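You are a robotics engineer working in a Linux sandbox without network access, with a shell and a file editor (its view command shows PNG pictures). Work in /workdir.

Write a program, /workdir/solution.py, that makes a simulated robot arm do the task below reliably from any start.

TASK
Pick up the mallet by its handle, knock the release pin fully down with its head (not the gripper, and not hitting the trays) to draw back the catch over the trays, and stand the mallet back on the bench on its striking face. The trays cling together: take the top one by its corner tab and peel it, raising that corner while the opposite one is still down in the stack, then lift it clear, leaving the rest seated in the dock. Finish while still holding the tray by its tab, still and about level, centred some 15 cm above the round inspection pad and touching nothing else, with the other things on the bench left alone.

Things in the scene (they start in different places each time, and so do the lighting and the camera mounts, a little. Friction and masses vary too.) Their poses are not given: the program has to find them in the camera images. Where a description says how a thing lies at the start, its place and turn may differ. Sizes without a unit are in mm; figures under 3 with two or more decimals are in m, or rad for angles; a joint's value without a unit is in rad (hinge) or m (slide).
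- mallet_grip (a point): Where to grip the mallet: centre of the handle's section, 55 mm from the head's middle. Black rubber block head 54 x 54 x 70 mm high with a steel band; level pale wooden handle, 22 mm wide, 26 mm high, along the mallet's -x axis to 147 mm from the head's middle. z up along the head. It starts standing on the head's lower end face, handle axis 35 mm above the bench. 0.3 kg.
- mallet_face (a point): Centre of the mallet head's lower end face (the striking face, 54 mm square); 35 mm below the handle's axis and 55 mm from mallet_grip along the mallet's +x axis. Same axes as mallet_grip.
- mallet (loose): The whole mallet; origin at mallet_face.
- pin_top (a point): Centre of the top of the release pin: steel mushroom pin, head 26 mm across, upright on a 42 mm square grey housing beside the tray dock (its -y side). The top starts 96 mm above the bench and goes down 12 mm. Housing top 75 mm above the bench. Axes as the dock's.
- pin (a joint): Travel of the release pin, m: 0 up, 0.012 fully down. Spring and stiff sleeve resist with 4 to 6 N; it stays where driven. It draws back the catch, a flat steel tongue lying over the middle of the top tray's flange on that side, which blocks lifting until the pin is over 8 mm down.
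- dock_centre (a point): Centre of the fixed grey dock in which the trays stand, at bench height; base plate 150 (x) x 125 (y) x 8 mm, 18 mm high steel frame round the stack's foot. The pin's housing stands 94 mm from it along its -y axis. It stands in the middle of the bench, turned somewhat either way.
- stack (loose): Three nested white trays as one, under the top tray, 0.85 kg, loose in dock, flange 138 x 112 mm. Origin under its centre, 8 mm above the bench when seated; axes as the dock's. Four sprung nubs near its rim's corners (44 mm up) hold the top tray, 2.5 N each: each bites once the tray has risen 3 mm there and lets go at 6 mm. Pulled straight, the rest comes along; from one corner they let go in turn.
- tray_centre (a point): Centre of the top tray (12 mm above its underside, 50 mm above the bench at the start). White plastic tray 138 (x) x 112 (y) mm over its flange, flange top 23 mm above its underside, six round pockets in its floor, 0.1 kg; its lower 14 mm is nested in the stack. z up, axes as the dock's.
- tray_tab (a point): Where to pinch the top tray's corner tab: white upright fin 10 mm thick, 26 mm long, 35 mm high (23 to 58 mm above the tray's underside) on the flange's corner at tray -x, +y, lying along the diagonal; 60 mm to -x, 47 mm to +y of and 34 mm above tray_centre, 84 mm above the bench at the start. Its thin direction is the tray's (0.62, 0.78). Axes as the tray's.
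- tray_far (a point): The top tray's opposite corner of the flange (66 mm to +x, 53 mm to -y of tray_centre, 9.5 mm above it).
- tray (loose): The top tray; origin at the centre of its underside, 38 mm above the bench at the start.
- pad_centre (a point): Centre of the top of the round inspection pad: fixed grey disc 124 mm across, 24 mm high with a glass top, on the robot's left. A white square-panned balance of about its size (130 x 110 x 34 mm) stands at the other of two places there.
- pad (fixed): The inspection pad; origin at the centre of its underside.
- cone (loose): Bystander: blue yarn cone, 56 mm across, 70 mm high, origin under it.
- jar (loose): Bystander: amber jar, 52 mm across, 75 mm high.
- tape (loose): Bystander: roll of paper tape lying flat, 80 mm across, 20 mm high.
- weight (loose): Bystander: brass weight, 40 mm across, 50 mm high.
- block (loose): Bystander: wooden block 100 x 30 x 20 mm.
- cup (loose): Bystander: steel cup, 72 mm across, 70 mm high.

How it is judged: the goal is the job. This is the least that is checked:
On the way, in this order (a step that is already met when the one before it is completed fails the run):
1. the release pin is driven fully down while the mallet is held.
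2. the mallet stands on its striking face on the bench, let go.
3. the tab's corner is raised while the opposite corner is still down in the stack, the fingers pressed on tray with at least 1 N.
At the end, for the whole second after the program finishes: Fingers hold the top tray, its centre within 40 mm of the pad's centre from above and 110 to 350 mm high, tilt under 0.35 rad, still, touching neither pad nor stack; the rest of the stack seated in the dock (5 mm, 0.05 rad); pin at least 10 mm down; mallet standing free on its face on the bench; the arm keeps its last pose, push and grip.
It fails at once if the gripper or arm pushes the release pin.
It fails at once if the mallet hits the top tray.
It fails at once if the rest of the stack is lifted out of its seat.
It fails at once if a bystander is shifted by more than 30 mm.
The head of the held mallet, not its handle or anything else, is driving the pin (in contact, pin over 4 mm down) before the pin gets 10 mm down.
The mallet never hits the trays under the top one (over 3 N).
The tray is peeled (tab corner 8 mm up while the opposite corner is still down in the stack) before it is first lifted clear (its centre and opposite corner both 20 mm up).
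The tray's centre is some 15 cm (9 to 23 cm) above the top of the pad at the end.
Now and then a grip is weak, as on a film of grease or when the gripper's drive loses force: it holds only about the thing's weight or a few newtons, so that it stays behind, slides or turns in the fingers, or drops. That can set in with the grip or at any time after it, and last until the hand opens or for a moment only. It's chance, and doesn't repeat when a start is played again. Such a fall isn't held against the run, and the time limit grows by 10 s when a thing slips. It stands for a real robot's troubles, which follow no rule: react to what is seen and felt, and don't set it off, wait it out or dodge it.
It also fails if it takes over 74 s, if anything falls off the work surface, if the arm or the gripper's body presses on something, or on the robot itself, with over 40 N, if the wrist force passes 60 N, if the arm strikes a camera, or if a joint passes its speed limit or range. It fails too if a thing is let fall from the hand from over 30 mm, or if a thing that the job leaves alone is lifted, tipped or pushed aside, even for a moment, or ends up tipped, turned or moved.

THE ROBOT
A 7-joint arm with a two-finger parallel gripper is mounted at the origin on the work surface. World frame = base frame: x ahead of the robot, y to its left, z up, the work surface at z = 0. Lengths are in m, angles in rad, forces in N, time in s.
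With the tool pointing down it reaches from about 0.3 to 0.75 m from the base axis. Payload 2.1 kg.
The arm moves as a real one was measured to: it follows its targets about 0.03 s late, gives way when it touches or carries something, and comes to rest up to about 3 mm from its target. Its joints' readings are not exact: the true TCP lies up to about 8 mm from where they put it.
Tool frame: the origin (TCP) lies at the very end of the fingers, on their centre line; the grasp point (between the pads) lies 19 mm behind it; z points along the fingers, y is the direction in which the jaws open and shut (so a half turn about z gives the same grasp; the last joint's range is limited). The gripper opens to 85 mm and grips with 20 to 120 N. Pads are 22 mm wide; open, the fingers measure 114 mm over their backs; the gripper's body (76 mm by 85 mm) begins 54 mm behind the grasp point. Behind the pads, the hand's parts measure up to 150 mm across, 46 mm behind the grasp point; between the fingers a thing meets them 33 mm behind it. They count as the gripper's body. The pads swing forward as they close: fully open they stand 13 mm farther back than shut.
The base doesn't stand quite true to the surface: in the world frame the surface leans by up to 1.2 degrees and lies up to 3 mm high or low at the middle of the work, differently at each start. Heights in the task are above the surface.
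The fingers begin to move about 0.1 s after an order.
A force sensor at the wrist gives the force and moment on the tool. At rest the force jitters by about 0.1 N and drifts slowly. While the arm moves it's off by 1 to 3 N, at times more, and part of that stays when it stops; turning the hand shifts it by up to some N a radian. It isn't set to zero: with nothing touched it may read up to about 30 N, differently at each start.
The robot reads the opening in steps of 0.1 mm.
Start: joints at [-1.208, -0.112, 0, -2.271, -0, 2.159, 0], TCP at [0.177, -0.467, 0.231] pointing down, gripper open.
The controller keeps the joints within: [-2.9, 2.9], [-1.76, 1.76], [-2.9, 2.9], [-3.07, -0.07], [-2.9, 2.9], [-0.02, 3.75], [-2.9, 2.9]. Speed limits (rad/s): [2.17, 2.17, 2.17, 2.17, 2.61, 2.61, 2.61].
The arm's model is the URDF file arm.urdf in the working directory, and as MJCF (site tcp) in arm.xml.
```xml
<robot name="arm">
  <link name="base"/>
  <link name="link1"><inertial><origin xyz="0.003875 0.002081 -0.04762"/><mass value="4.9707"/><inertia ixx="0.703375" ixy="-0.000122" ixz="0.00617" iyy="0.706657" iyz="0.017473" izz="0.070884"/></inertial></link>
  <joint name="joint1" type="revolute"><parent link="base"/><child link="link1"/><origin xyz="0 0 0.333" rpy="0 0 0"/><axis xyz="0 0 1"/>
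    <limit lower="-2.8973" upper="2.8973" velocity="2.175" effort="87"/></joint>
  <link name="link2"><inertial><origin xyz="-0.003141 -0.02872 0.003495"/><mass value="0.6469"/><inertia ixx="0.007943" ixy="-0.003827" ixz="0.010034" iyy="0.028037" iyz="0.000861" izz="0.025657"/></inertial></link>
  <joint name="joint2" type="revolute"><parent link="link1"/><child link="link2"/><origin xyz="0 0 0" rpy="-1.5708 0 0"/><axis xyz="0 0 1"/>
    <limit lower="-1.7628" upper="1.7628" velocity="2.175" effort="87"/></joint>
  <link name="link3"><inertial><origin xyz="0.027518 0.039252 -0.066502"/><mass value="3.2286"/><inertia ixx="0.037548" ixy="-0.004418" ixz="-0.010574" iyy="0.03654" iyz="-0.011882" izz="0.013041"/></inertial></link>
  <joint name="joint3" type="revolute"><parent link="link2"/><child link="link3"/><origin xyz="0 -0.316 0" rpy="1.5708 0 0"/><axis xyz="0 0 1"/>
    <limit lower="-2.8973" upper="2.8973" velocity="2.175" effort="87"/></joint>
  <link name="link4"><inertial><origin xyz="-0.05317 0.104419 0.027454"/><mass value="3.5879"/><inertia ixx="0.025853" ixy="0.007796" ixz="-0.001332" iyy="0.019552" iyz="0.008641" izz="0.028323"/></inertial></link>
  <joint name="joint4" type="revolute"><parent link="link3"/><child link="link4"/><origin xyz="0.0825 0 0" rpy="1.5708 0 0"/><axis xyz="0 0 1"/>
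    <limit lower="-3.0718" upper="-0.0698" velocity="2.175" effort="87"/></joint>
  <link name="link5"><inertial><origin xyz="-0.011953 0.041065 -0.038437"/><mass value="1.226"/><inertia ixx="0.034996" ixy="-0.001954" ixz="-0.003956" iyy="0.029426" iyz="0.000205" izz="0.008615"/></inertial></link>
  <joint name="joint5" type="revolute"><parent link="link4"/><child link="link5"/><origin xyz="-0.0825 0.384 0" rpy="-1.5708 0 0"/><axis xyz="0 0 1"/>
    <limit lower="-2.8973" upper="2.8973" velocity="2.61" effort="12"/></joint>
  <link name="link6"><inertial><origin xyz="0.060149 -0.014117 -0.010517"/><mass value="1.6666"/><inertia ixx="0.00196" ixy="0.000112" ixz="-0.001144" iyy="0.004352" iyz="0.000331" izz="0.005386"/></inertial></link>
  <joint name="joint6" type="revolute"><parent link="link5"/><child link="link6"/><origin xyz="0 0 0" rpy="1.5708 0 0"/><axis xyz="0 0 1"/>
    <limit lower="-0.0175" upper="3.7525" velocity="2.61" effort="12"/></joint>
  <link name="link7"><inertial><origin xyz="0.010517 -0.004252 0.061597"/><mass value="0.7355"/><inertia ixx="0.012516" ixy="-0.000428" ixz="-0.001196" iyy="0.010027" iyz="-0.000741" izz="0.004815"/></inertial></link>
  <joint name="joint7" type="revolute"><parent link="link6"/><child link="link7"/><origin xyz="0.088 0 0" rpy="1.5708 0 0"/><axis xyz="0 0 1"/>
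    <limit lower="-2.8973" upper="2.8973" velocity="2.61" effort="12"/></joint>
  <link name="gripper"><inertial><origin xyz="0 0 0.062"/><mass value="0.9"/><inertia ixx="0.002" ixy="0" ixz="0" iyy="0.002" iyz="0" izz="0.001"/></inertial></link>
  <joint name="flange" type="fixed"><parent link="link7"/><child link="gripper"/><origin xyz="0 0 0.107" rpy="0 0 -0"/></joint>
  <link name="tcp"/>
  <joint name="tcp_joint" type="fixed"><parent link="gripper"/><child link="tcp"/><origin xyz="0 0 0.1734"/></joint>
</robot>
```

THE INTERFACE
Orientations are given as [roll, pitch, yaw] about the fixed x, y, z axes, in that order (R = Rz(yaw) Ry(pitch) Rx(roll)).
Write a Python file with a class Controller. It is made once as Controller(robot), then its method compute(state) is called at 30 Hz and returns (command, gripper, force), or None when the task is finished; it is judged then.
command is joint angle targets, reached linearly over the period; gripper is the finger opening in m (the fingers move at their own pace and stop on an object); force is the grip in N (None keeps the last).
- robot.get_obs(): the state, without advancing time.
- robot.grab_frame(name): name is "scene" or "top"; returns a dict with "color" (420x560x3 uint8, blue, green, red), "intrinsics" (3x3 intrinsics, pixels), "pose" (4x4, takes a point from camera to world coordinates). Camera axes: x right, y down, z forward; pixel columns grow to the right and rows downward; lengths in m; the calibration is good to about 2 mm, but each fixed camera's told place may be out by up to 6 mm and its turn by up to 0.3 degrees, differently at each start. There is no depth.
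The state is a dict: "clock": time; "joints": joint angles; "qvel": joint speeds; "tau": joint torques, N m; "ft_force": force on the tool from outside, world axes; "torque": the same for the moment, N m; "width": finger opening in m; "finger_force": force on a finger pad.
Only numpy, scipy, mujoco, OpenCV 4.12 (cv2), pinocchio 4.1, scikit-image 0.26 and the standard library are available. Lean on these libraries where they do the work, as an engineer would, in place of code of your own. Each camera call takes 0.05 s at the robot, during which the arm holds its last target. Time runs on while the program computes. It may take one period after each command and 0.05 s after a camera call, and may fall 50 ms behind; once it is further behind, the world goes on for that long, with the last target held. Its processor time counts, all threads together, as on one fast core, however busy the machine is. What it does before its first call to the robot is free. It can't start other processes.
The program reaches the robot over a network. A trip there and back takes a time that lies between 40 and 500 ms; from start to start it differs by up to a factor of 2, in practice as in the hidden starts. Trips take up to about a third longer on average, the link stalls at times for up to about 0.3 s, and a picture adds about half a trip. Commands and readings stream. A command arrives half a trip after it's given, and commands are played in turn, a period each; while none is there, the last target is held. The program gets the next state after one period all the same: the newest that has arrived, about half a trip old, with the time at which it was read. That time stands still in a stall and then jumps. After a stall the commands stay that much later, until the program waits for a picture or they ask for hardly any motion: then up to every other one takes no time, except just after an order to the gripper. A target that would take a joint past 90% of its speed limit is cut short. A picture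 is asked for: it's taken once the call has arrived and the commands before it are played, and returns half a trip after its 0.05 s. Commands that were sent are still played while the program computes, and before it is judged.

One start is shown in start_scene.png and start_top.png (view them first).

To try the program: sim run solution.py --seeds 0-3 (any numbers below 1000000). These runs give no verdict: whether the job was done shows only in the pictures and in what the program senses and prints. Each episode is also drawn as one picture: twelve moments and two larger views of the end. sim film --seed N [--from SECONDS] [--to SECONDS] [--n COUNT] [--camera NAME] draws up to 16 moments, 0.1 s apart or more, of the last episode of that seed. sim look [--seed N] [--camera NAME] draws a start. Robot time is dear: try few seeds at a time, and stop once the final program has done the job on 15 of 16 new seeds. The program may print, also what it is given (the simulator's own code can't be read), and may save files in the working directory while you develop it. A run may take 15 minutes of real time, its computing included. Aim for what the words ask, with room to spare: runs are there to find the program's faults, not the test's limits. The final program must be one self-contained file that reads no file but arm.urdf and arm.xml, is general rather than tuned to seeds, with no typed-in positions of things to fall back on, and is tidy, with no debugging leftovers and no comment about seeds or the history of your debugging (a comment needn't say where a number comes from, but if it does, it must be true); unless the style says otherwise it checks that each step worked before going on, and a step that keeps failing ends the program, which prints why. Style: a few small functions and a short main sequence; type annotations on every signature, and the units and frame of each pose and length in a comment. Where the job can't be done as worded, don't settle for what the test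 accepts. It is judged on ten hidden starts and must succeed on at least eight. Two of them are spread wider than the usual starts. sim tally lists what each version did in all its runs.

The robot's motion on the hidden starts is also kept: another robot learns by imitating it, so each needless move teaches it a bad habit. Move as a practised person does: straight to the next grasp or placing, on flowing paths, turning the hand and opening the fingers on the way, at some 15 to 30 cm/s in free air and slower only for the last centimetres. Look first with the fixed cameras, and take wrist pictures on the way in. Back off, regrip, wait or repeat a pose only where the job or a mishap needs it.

View /workdir/start_scene.png

View /workdir/start_top.png

```bash
cd /workdir; ls -la; cat arm.xml; sim --help; nproc; which python python3; python3 -V
```

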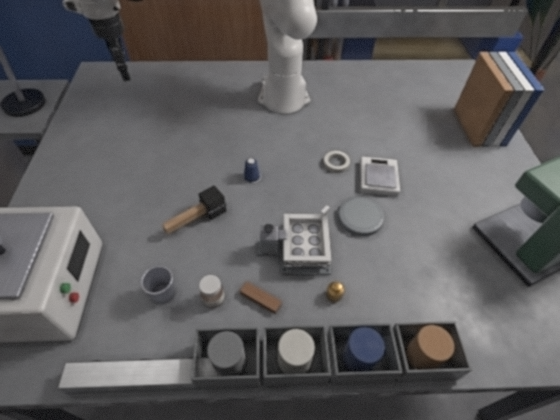

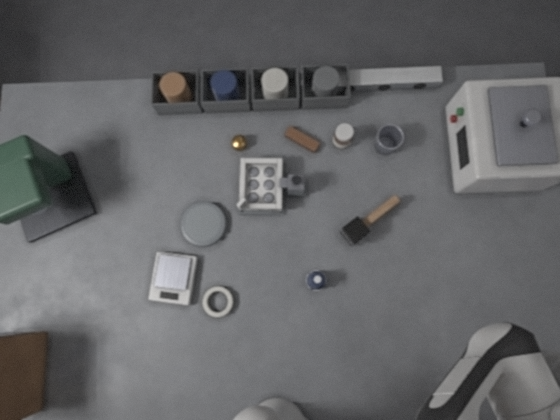

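```text
total 580
drwxr-xr-x  3 agent agent   4096 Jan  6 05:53 .
drwxr-xr-x 23 root  root    4096 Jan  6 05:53 ..
-rw-r--r--  1 agent agent   3563 Jan  1  1970 arm.urdf
-rw-r--r--  1 agent agent   2533 Jan  1  1970 arm.xml
drwxr-xr-x  2 agent agent   4096 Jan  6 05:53 pics
-rw-r--r--  1 agent agent 293205 Jan  1  1970 start_scene.png
-rw-r--r--  1 agent agent 277968 Jan  1  1970 start_top.png
<mujoco model="arm">
  <compiler angle="radian" eulerseq="XYZ"/>
  <worldbody>
    <body name="link1" pos="0 0 0.333" euler="0 0 0">
      <joint name="joint1" axis="0 0 1" range="-2.8973 2.8973" armature="0.123"/>
      <inertial pos="0.003875 0.002081 -0.04762" mass="4.9707" fullinertia="0.703375 0.706657 0.070884 -0.000122 0.00617 0.017473"/>
      <body name="link2" pos="0 0 0" euler="-1.5708 0 0">
        <joint name="joint2" axis="0 0 1" range="-1.7628 1.7628" armature="0.0255"/>
        <inertial pos="-0.003141 -0.02872 0.003495" mass="0.6469" fullinertia="0.007943 0.028037 0.025657 -0.003827 0.010034 0.000861"/>
        <body name="link3" pos="0 -0.316 0" euler="1.5708 0 0">
          <joint name="joint3" axis="0 0 1" range="-2.8973 2.8973" armature="0.111"/>
          <inertial pos="0.027518 0.039252 -0.066502" mass="3.2286" fullinertia="0.037548 0.03654 0.013041 -0.004418 -0.010574 -0.011882"/>
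          <body name="link4" pos="0.0825 0 0" euler="1.5708 0 0">
            <joint name="joint4" axis="0 0 1" range="-3.0718 -0.0698" armature="0.152"/>
            <inertial pos="-0.05317 0.104419 0.027454" mass="3.5879" fullinertia="0.025853 0.019552 0.028323 0.007796 -0.001332 0.008641"/>
            <body name="link5" pos="-0.0825 0.384 0" euler="-1.5708 0 0">
              <joint name="joint5" axis="0 0 1" range="-2.8973 2.8973" armature="0.0913"/>
              <inertial pos="-0.011953 0.041065 -0.038437" mass="1.226" fullinertia="0.034996 0.029426 0.008615 -0.001954 -0.003956 0.000205"/>
              <body name="link6" pos="0 0 0" euler="1.5708 0 0">
                <joint name="joint6" axis="0 0 1" range="-0.0175 3.7525" armature="0.111"/>
                <inertial pos="0.060149 -0.014117 -0.010517" mass="1.6666" fullinertia="0.00196 0.004352 0.005386 0.000112 -0.001144 0.000331"/>
                <body name="link7" pos="0.088 0 0" euler="1.5708 0 0">
                  <joint name="joint7" axis="0 0 1" range="-2.8973 2.8973" armature="0.0353"/>
                  <inertial pos="0.010517 -0.004252 0.061597" mass="0.7355" fullinertia="0.012516 0.010027 0.004815 -0.000428 -0.001196 -0.000741"/>
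                  <body name="gripper" pos="0 0 0.107" euler="0 0 -0">
                    <inertial pos="0 0 0.062" mass="0.9" diaginertia="0.002 0.002 0.001"/>
                    <site name="tcp" pos="0 0 0.1734"/>
                  </body>
                </body>
              </body>
            </body>
          </body>
        </body>
      </body>
    </body>
  </worldbody>
</mujoco>usage: sim [-h] {run,look,film,tally} ...

positional arguments:
  {run,look,film,tally}

options:
  -h, --help            show this help message and exit
4
/bin/python
/bin/python3
Python 3.13.15
```

```bash
cd /workdir; for c in run look film tally; do sim $c --help; done; ls pics; sim tally; python -c "import matplotlib" ; pip list 2>/dev/null
```

```bash
cd /workdir; time sim look --seed 1; ls -la pics
```

```text
usage: sim run [-h] [--seeds SEEDS] [--film] program

positional arguments:
  program

options:
  -h, --help     show this help message and exit
  --seeds SEEDS
  --film
usage: sim look [-h] [--seed SEED] [--camera CAMERA]

options:
  -h, --help       show this help message and exit
  --seed SEED
  --camera CAMERA
usage: sim film [-h] [--seed SEED] [--from START] [--to STOP] [--n N]
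                [--camera CAMERA]

options:
  -h, --help       show this help message and exit
  --seed SEED
  --from START
  --to STOP
  --n N
  --camera CAMERA
usage: sim tally [-h] [program]

positional arguments:
  program

options:
  -h, --help  show this help message and exit
no runs yet
Traceback (most recent call last):
  File "<string>", line 1, in <module>
    import matplotlib
ModuleNotFoundError: No module named 'matplotlib'
```

```text
picture: /workdir/pics/look_1.png
total 300
drwxr-xr-x 2 agent agent   4096 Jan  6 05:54 .
drwxr-xr-x 3 agent agent   4096 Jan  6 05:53 ..
-rw-r--r-- 1 agent agent 297812 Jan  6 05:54 look_1.png

real	0m8.247s
user	0m0.035s
sys	0m0.012s
```

View /workdir/pics/look_1.png

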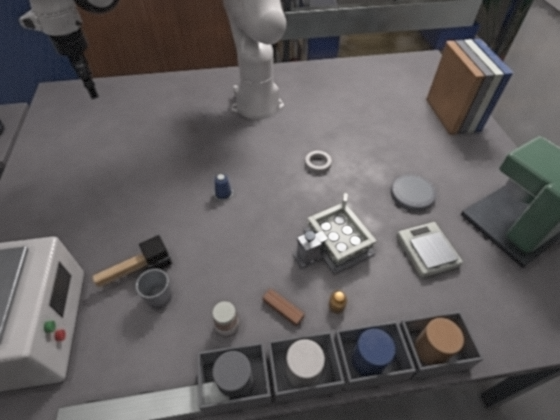

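```bash
cd /workdir; mkdir -p dev/data; cat > dev/capture.py <<'E'
import numpy as np, pickle, os, time
class Controller:
    def __init__(self, robot):
        self.r=robot
    def compute(self, s):
        out={'s':s}
        for k in range(2):
            for n in ('top','scene'):
                out[n+str(k)]=self.r.grab_frame(n)
                print(n,self.r.get_obs()['clock'])
        print(s)
        print(out['top0']['intrinsics'],out['top0']['pose'],out['scene0']['intrinsics'],out['scene0']['pose'], out['top0'].keys())
        pickle.dump(out,open('/workdir/dev/data/cap_%d.pkl'%time.time_ns(),'wb'))
        return None
E
time sim run dev/capture.py --seeds 0-1; ls dev/data pics
```

```text
seed 0: ran (2.22 s)
  peaks (forces smoothed over 0.04 s; joint_speed as a share of its limit): {'wrist_N': 0.06, 'joint_speed': 0.0}
  printed:
    top 0.1583
    scene 0.3833
    top 0.6167
    scene 0.8583
    {'clock': 0.0, 'joints': array([-1.20800116e+00, -1.12251380e-01,  2.46223206e-05, -2.27269891e+00,
           -4.34306197e-05,  2.15869571e+00,  2.58865067e-06]), 'qvel': array([-0.00066624, -0.0003935 , -0.00068155, -0.00044801,  0.00011888,
            0.00135403,  0.00029542]), 'tau': array([ -0.12671647, -26.15255016,  -0.2339498 ,  23.29148251,
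             0.58330555,   2.7433582 ,  -0.05582938]), 'ft_force': array([  4.92926226,   9.40172112, -15.74326895]), 'torque': array([ 0.29815656, -0.02453306,  0.07751299]), 'finger_force': 0.0, 'width': 0.08544500000000001}
    [[445.00945282   0.         274.14786816]
     [  0.         445.00945282 215.48838508]
     [  0.           0.           1.        ]] [[-0.00729055 -0.98125448  0.19257854  0.31197538]
     [-0.99992946  0.00895969  0.00779786 -0.04590033]
     [-0.00937713 -0.1925081  -0.98125058  1.20690343]
     [ 0.          0.          0.          1.        ]] [[382.44387308   0.         277.21416546]
     [  0.         382.44387308 205.60156311]
     [  0.           0.           1.        ]] [[ 0.11043267  0.78699708 -0.60699277  1.12431256]
     [ 0.99375125 -0.07746654  0.0803579  -0.10150695]
     [ 0.0162198  -0.61207396 -0.79063417  0.86976767]
     [ 0.          0.          0.          1.        ]] dict_keys(['color', 'intrinsics', 'pose'])
seed 1: ran (2.11 s)
  peaks (forces smoothed over 0.04 s; joint_speed as a share of its limit): {'wrist_N': 0.05, 'joint_speed': 0.0}
  printed:
    top 0.1417
    scene 0.3583
    top 0.5583
    scene 0.7583
    {'clock': 0.0, 'joints': array([-1.20799991e+00, -1.12247602e-01,  6.20056534e-06, -2.27270054e+00,
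           -4.14897476e-05,  2.15870182e+00, -7.92692675e-07]), 'qvel': array([-0.00055514,  0.00058859,  0.00062999,  0.00056951,  0.00025464,
            0.00023002,  0.00046955]), 'tau': array([  0.40199528, -26.27233375,   0.3513077 ,  23.26683729,
             0.60479413,   2.73979234,  -0.0589577 ]), 'ft_force': array([ 1.38009149, -9.01449894, -4.06100605]), 'torque': array([ 0.02066508, -0.00754696,  0.01337009]), 'finger_force': 0.0, 'width': 0.08544500000000001}
    [[445.00945282   0.         274.14786816]
     [  0.         445.00945282 215.48838508]
     [  0.           0.           1.        ]] [[-4.17437059e-02 -9.81908840e-01  1.84695679e-01  3.14383499e-01]
     [-9.99100671e-01  4.23991475e-02 -4.01021121e-04 -2.05466490e-02]
     [-7.43717315e-03 -1.84546317e-01 -9.82795678e-01  1.22889467e+00]
     [ 0.00000000e+00  0.00000000e+00  0.00000000e+00  1.00000000e+00]] [[382.44387308   0.         277.21416546]
     [  0.         382.44387308 205.60156311]
     [  0.           0.           1.        ]] [[ 0.15749465  0.75696962 -0.63418644  1.14044591]
     [ 0.9875141  -0.11853462  0.10375668 -0.11233052]
     [ 0.00336761 -0.64260917 -0.76618674  0.81960243]
     [ 0.          0.          0.          1.        ]] dict_keys(['color', 'intrinsics', 'pose'])
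2 run
dev/data:
cap_1799214872081362361.pkl
cap_1799214873975159535.pkl

pics:
look_1.png

real	0m10.377s
user	0m0.063s
sys	0m0.042s
```

```bash
cd /workdir; sim run dev/capture.py --seeds 2-23 | grep -E "seed|top 0.[0-2]" | paste - - ; cd dev; i=0; for f in data/cap_*; do mv $f data/s$i.pkl; i=$((i+1)); done
cat > sheet.py <<'E'
import pickle,cv2,numpy as np
for cam in ('top','scene'):
  for p in range(2):
    ims=[pickle.load(open(f'data/s{i}.pkl','rb'))[cam+'0']['color'] for i in range(p*12,p*12+12)]
    cv2.imwrite(f'sheet_{cam}{p}.png',np.vstack([np.hstack(ims[r*3:r*3+3]) for r in range(4)]))
E
python sheet.py
```

View /workdir/dev/sheet_top0.png

View /workdir/dev/sheet_top1.png

View /workdir/dev/sheet_scene0.png

```text
seed 2: ran (2.15 s)	    top 0.225
seed 3: ran (2.05 s)	    top 0.1417
seed 4: ran (2.24 s)	    top 0.175
seed 5: ran (2.31 s)	    top 0.1167
seed 6: ran (2.33 s)	    top 0.175
seed 7: ran (2.3 s)	    top 0.175
seed 8: ran (2.36 s)	    top 0.2083
seed 9: ran (2.11 s)	    top 0.15
seed 10: ran (2.07 s)	    top 0.15
seed 11: ran (2.12 s)	    top 0.1417
seed 12: ran (2.31 s)	    top 0.175
seed 13: ran (2.14 s)	    top 0.1583
seed 14: ran (2.19 s)	    top 0.175
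seed 15: ran (2.43 s)	    top 0.225
seed 16: ran (2.04 s)	    top 0.1333
seed 17: ran (2.54 s)	    top 0.225
seed 18: ran (2.55 s)	    top 0.2333
seed 19: ran (2.54 s)	    top 0.2917
seed 20: ran (2.38 s)	    top 0.2
seed 21: ran (2.24 s)	    top 0.175
seed 22: ran (2.07 s)	    top 0.1333
seed 23: ran (2.08 s)	    top 0.1583
```

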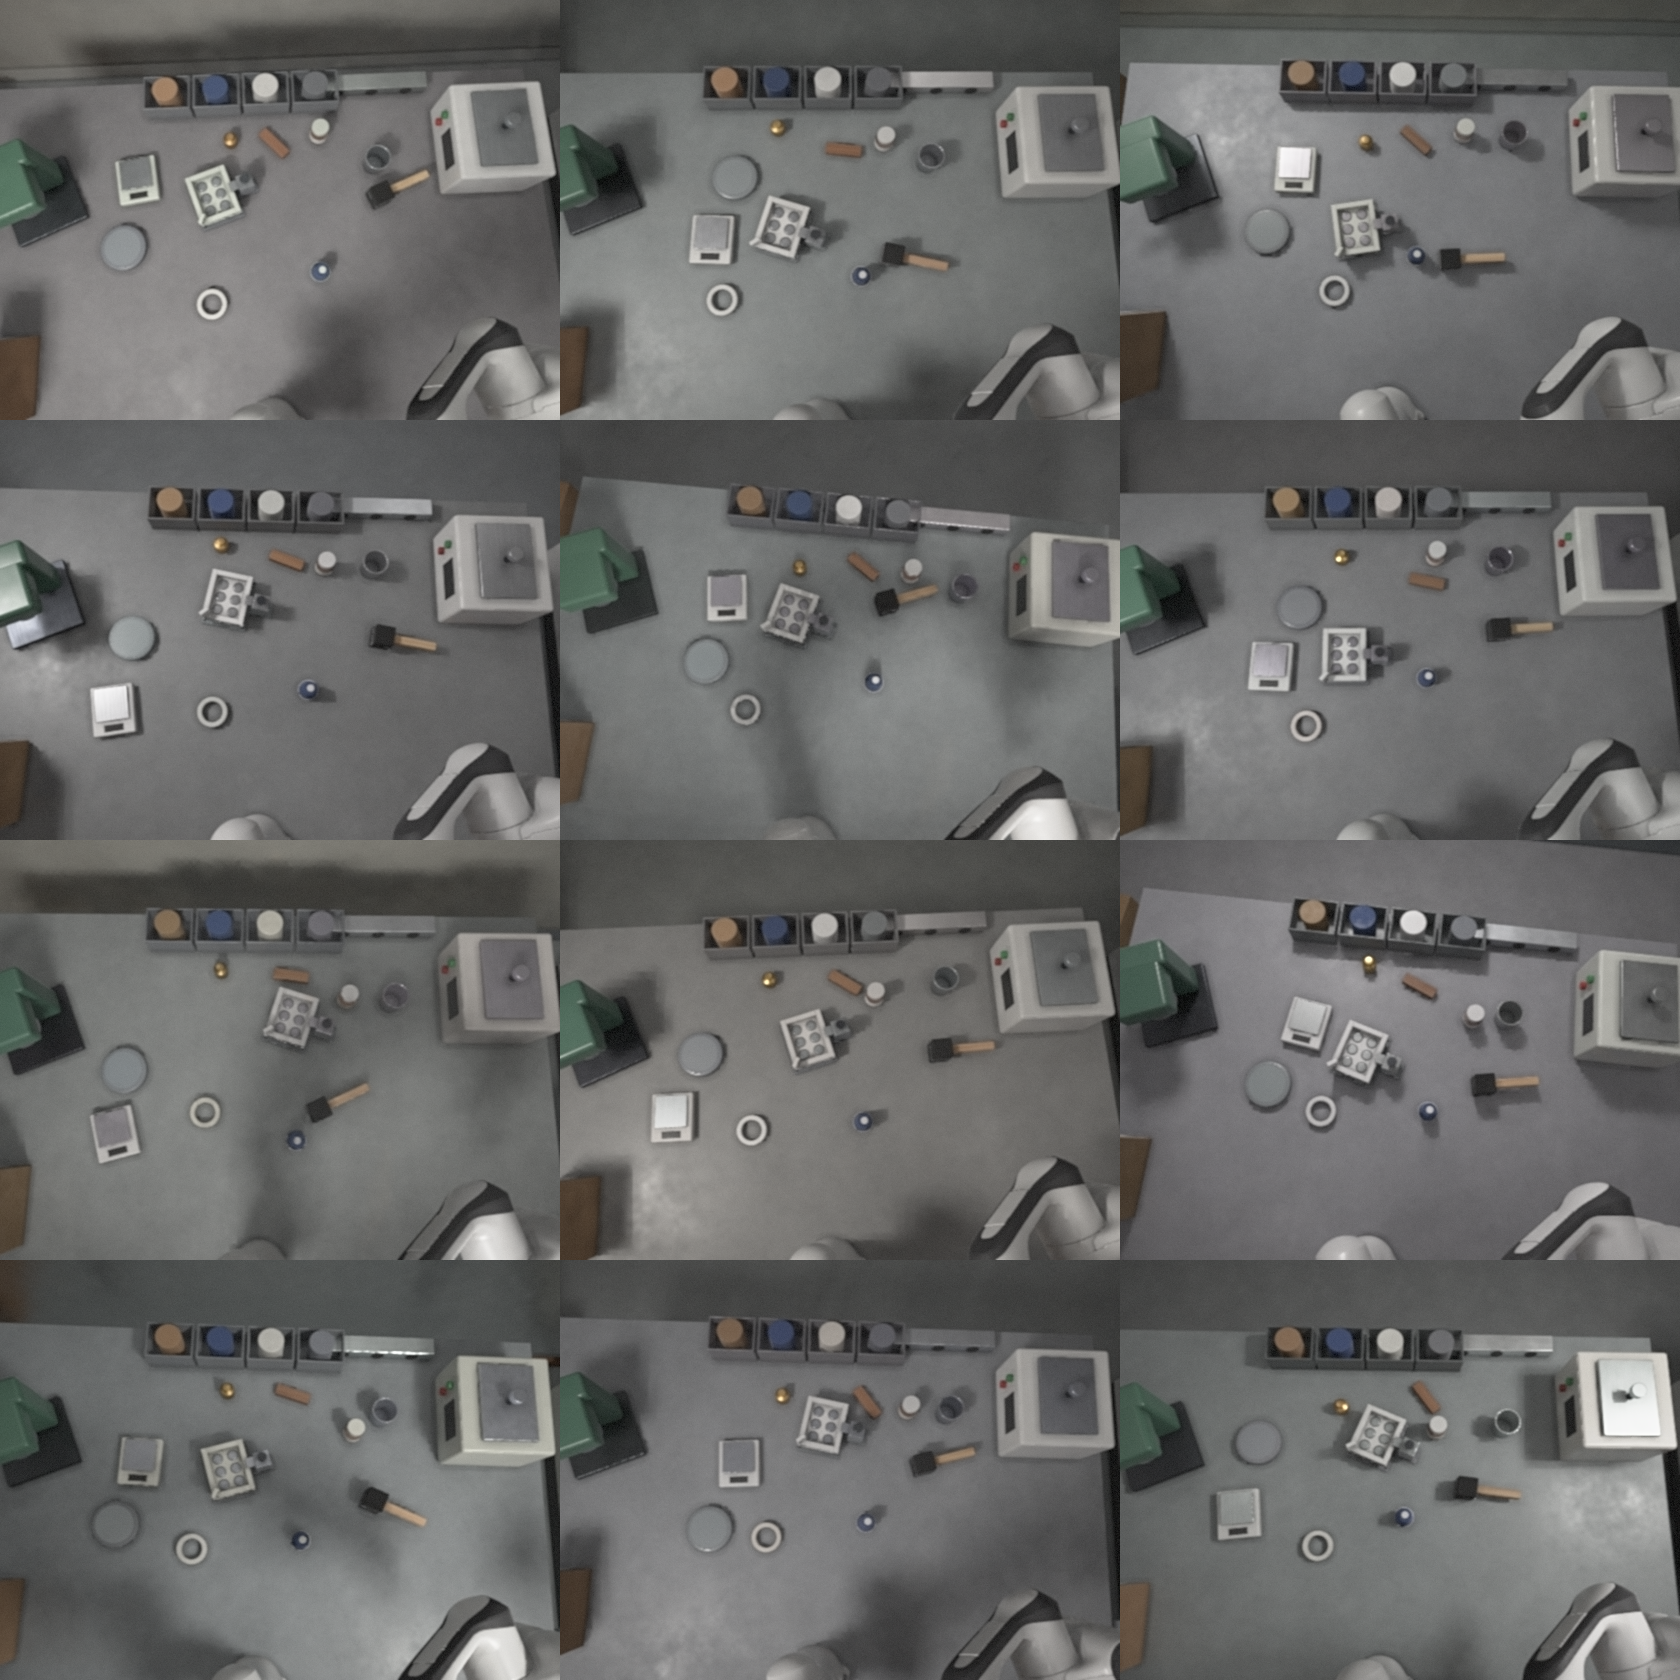

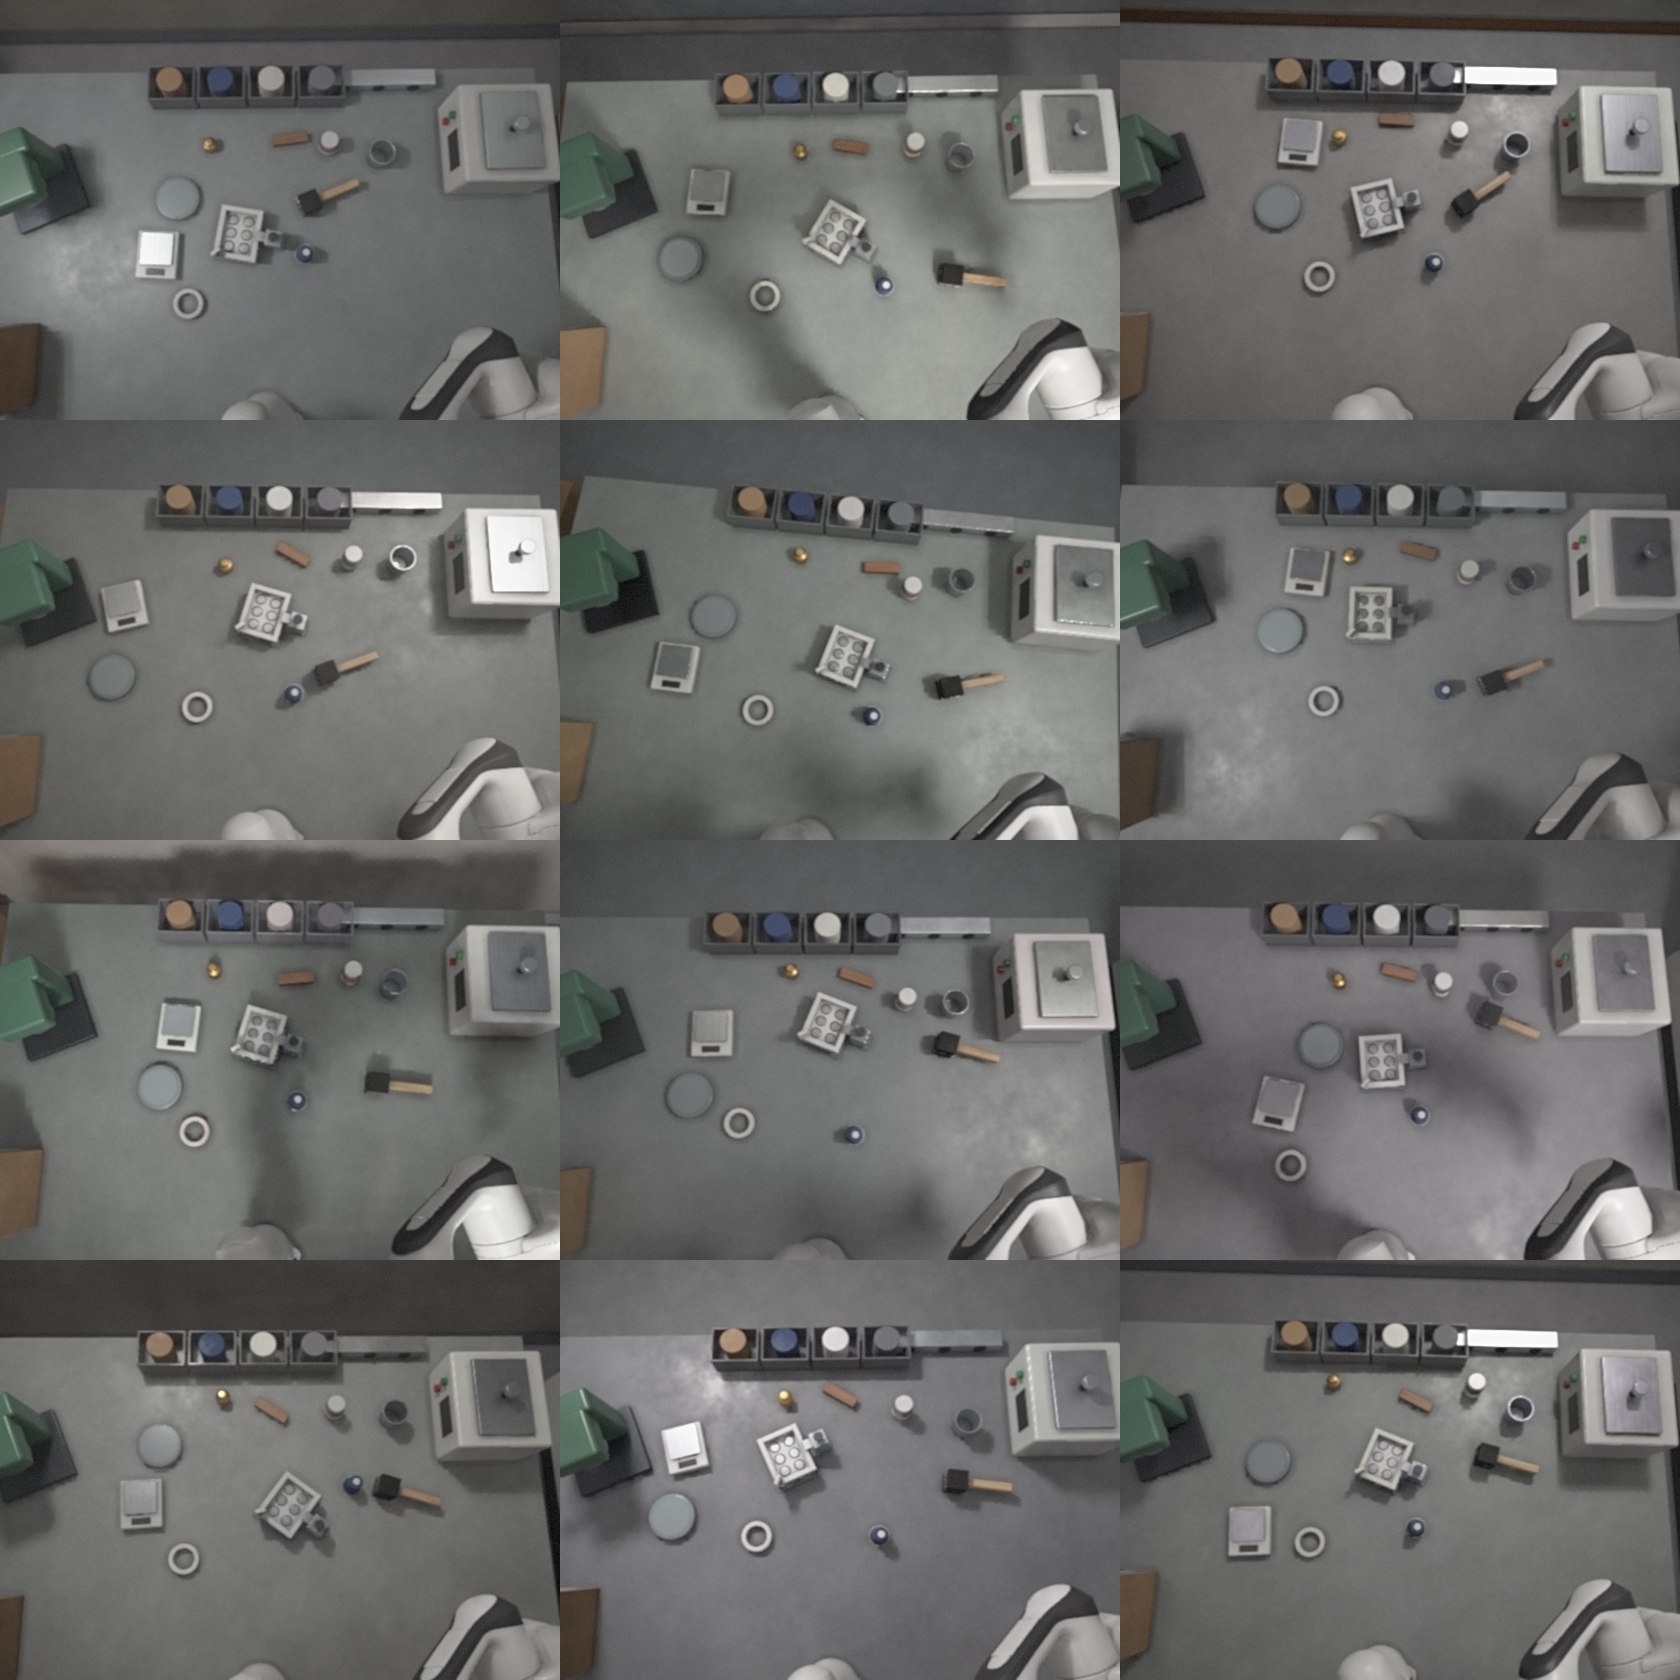

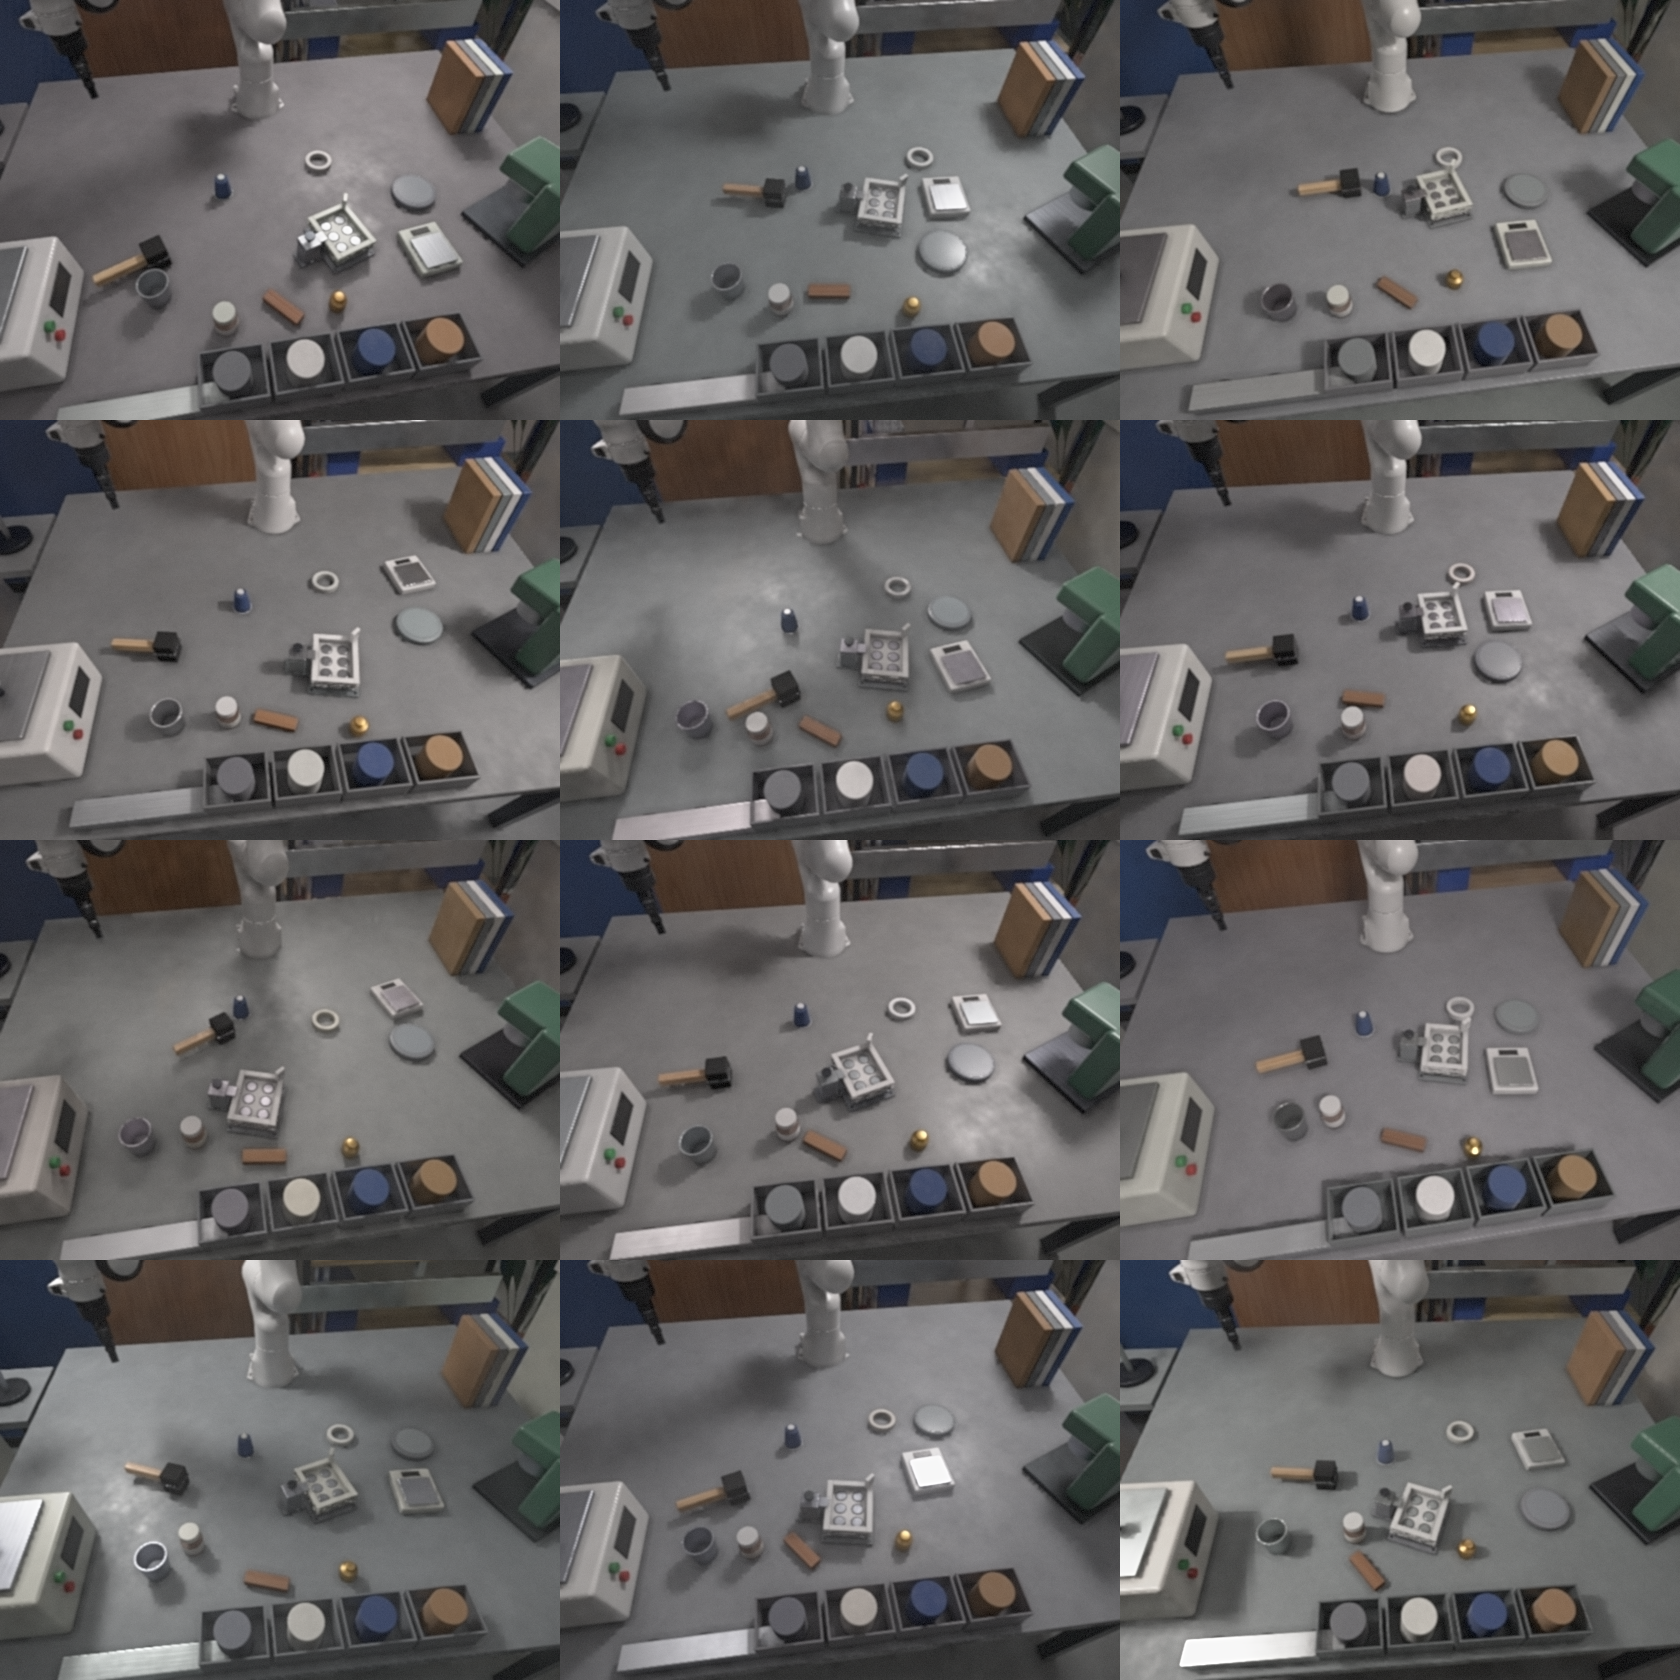

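```bash
cd /workdir/dev; cat > util.py <<'E'
import pickle,cv2,numpy as np
def load(i): return pickle.load(open(f'/workdir/dev/data/s{i}.pkl','rb'))
def proj(f,P):
    T=f['pose'];c=(np.asarray(P)-T[:3,3])@T[:3,:3];u=c@f['intrinsics'].T;return u[...,:2]/u[...,2:]
def back(f,uv,z):
    T=f['pose'];d=T[:3,:3]@np.linalg.solve(f['intrinsics'],[uv[0],uv[1],1]);return T[:3,3]+d*(z-T[2,3])/d[2]
def crop(f,P,r=45,s=8):
    u=proj(f,P);M=np.array([[s,0,s*(r-u[0])],[0,s,s*(r-u[1])]],float)
    return cv2.warpAffine(f['color'],M,(2*r*s,2*r*s),flags=cv2.INTER_CUBIC)
E
python - <<'E'
from util import *
rows=[]
for i,ut,um in ((3,(232,180),(398,218)),(7,(252,198),(395,208))):
    d=load(i);P=back(d['top0'],ut,.06);M=back(d['top0'],um,.04);print(P,M)
    rows.append(np.hstack([crop(d[c],p,45,5) for p in (P,M) for c in ('top0','scene0')]))
cv2.imwrite('z.png',np.vstack(rows))
E
```

View /workdir/dev/z.png

```text
[0.63639251 0.0809635  0.06      ] [ 0.54264583 -0.37437096  0.04      ]
[0.5963866  0.02923627 0.06      ] [ 0.55477318 -0.36016807  0.04      ]
```

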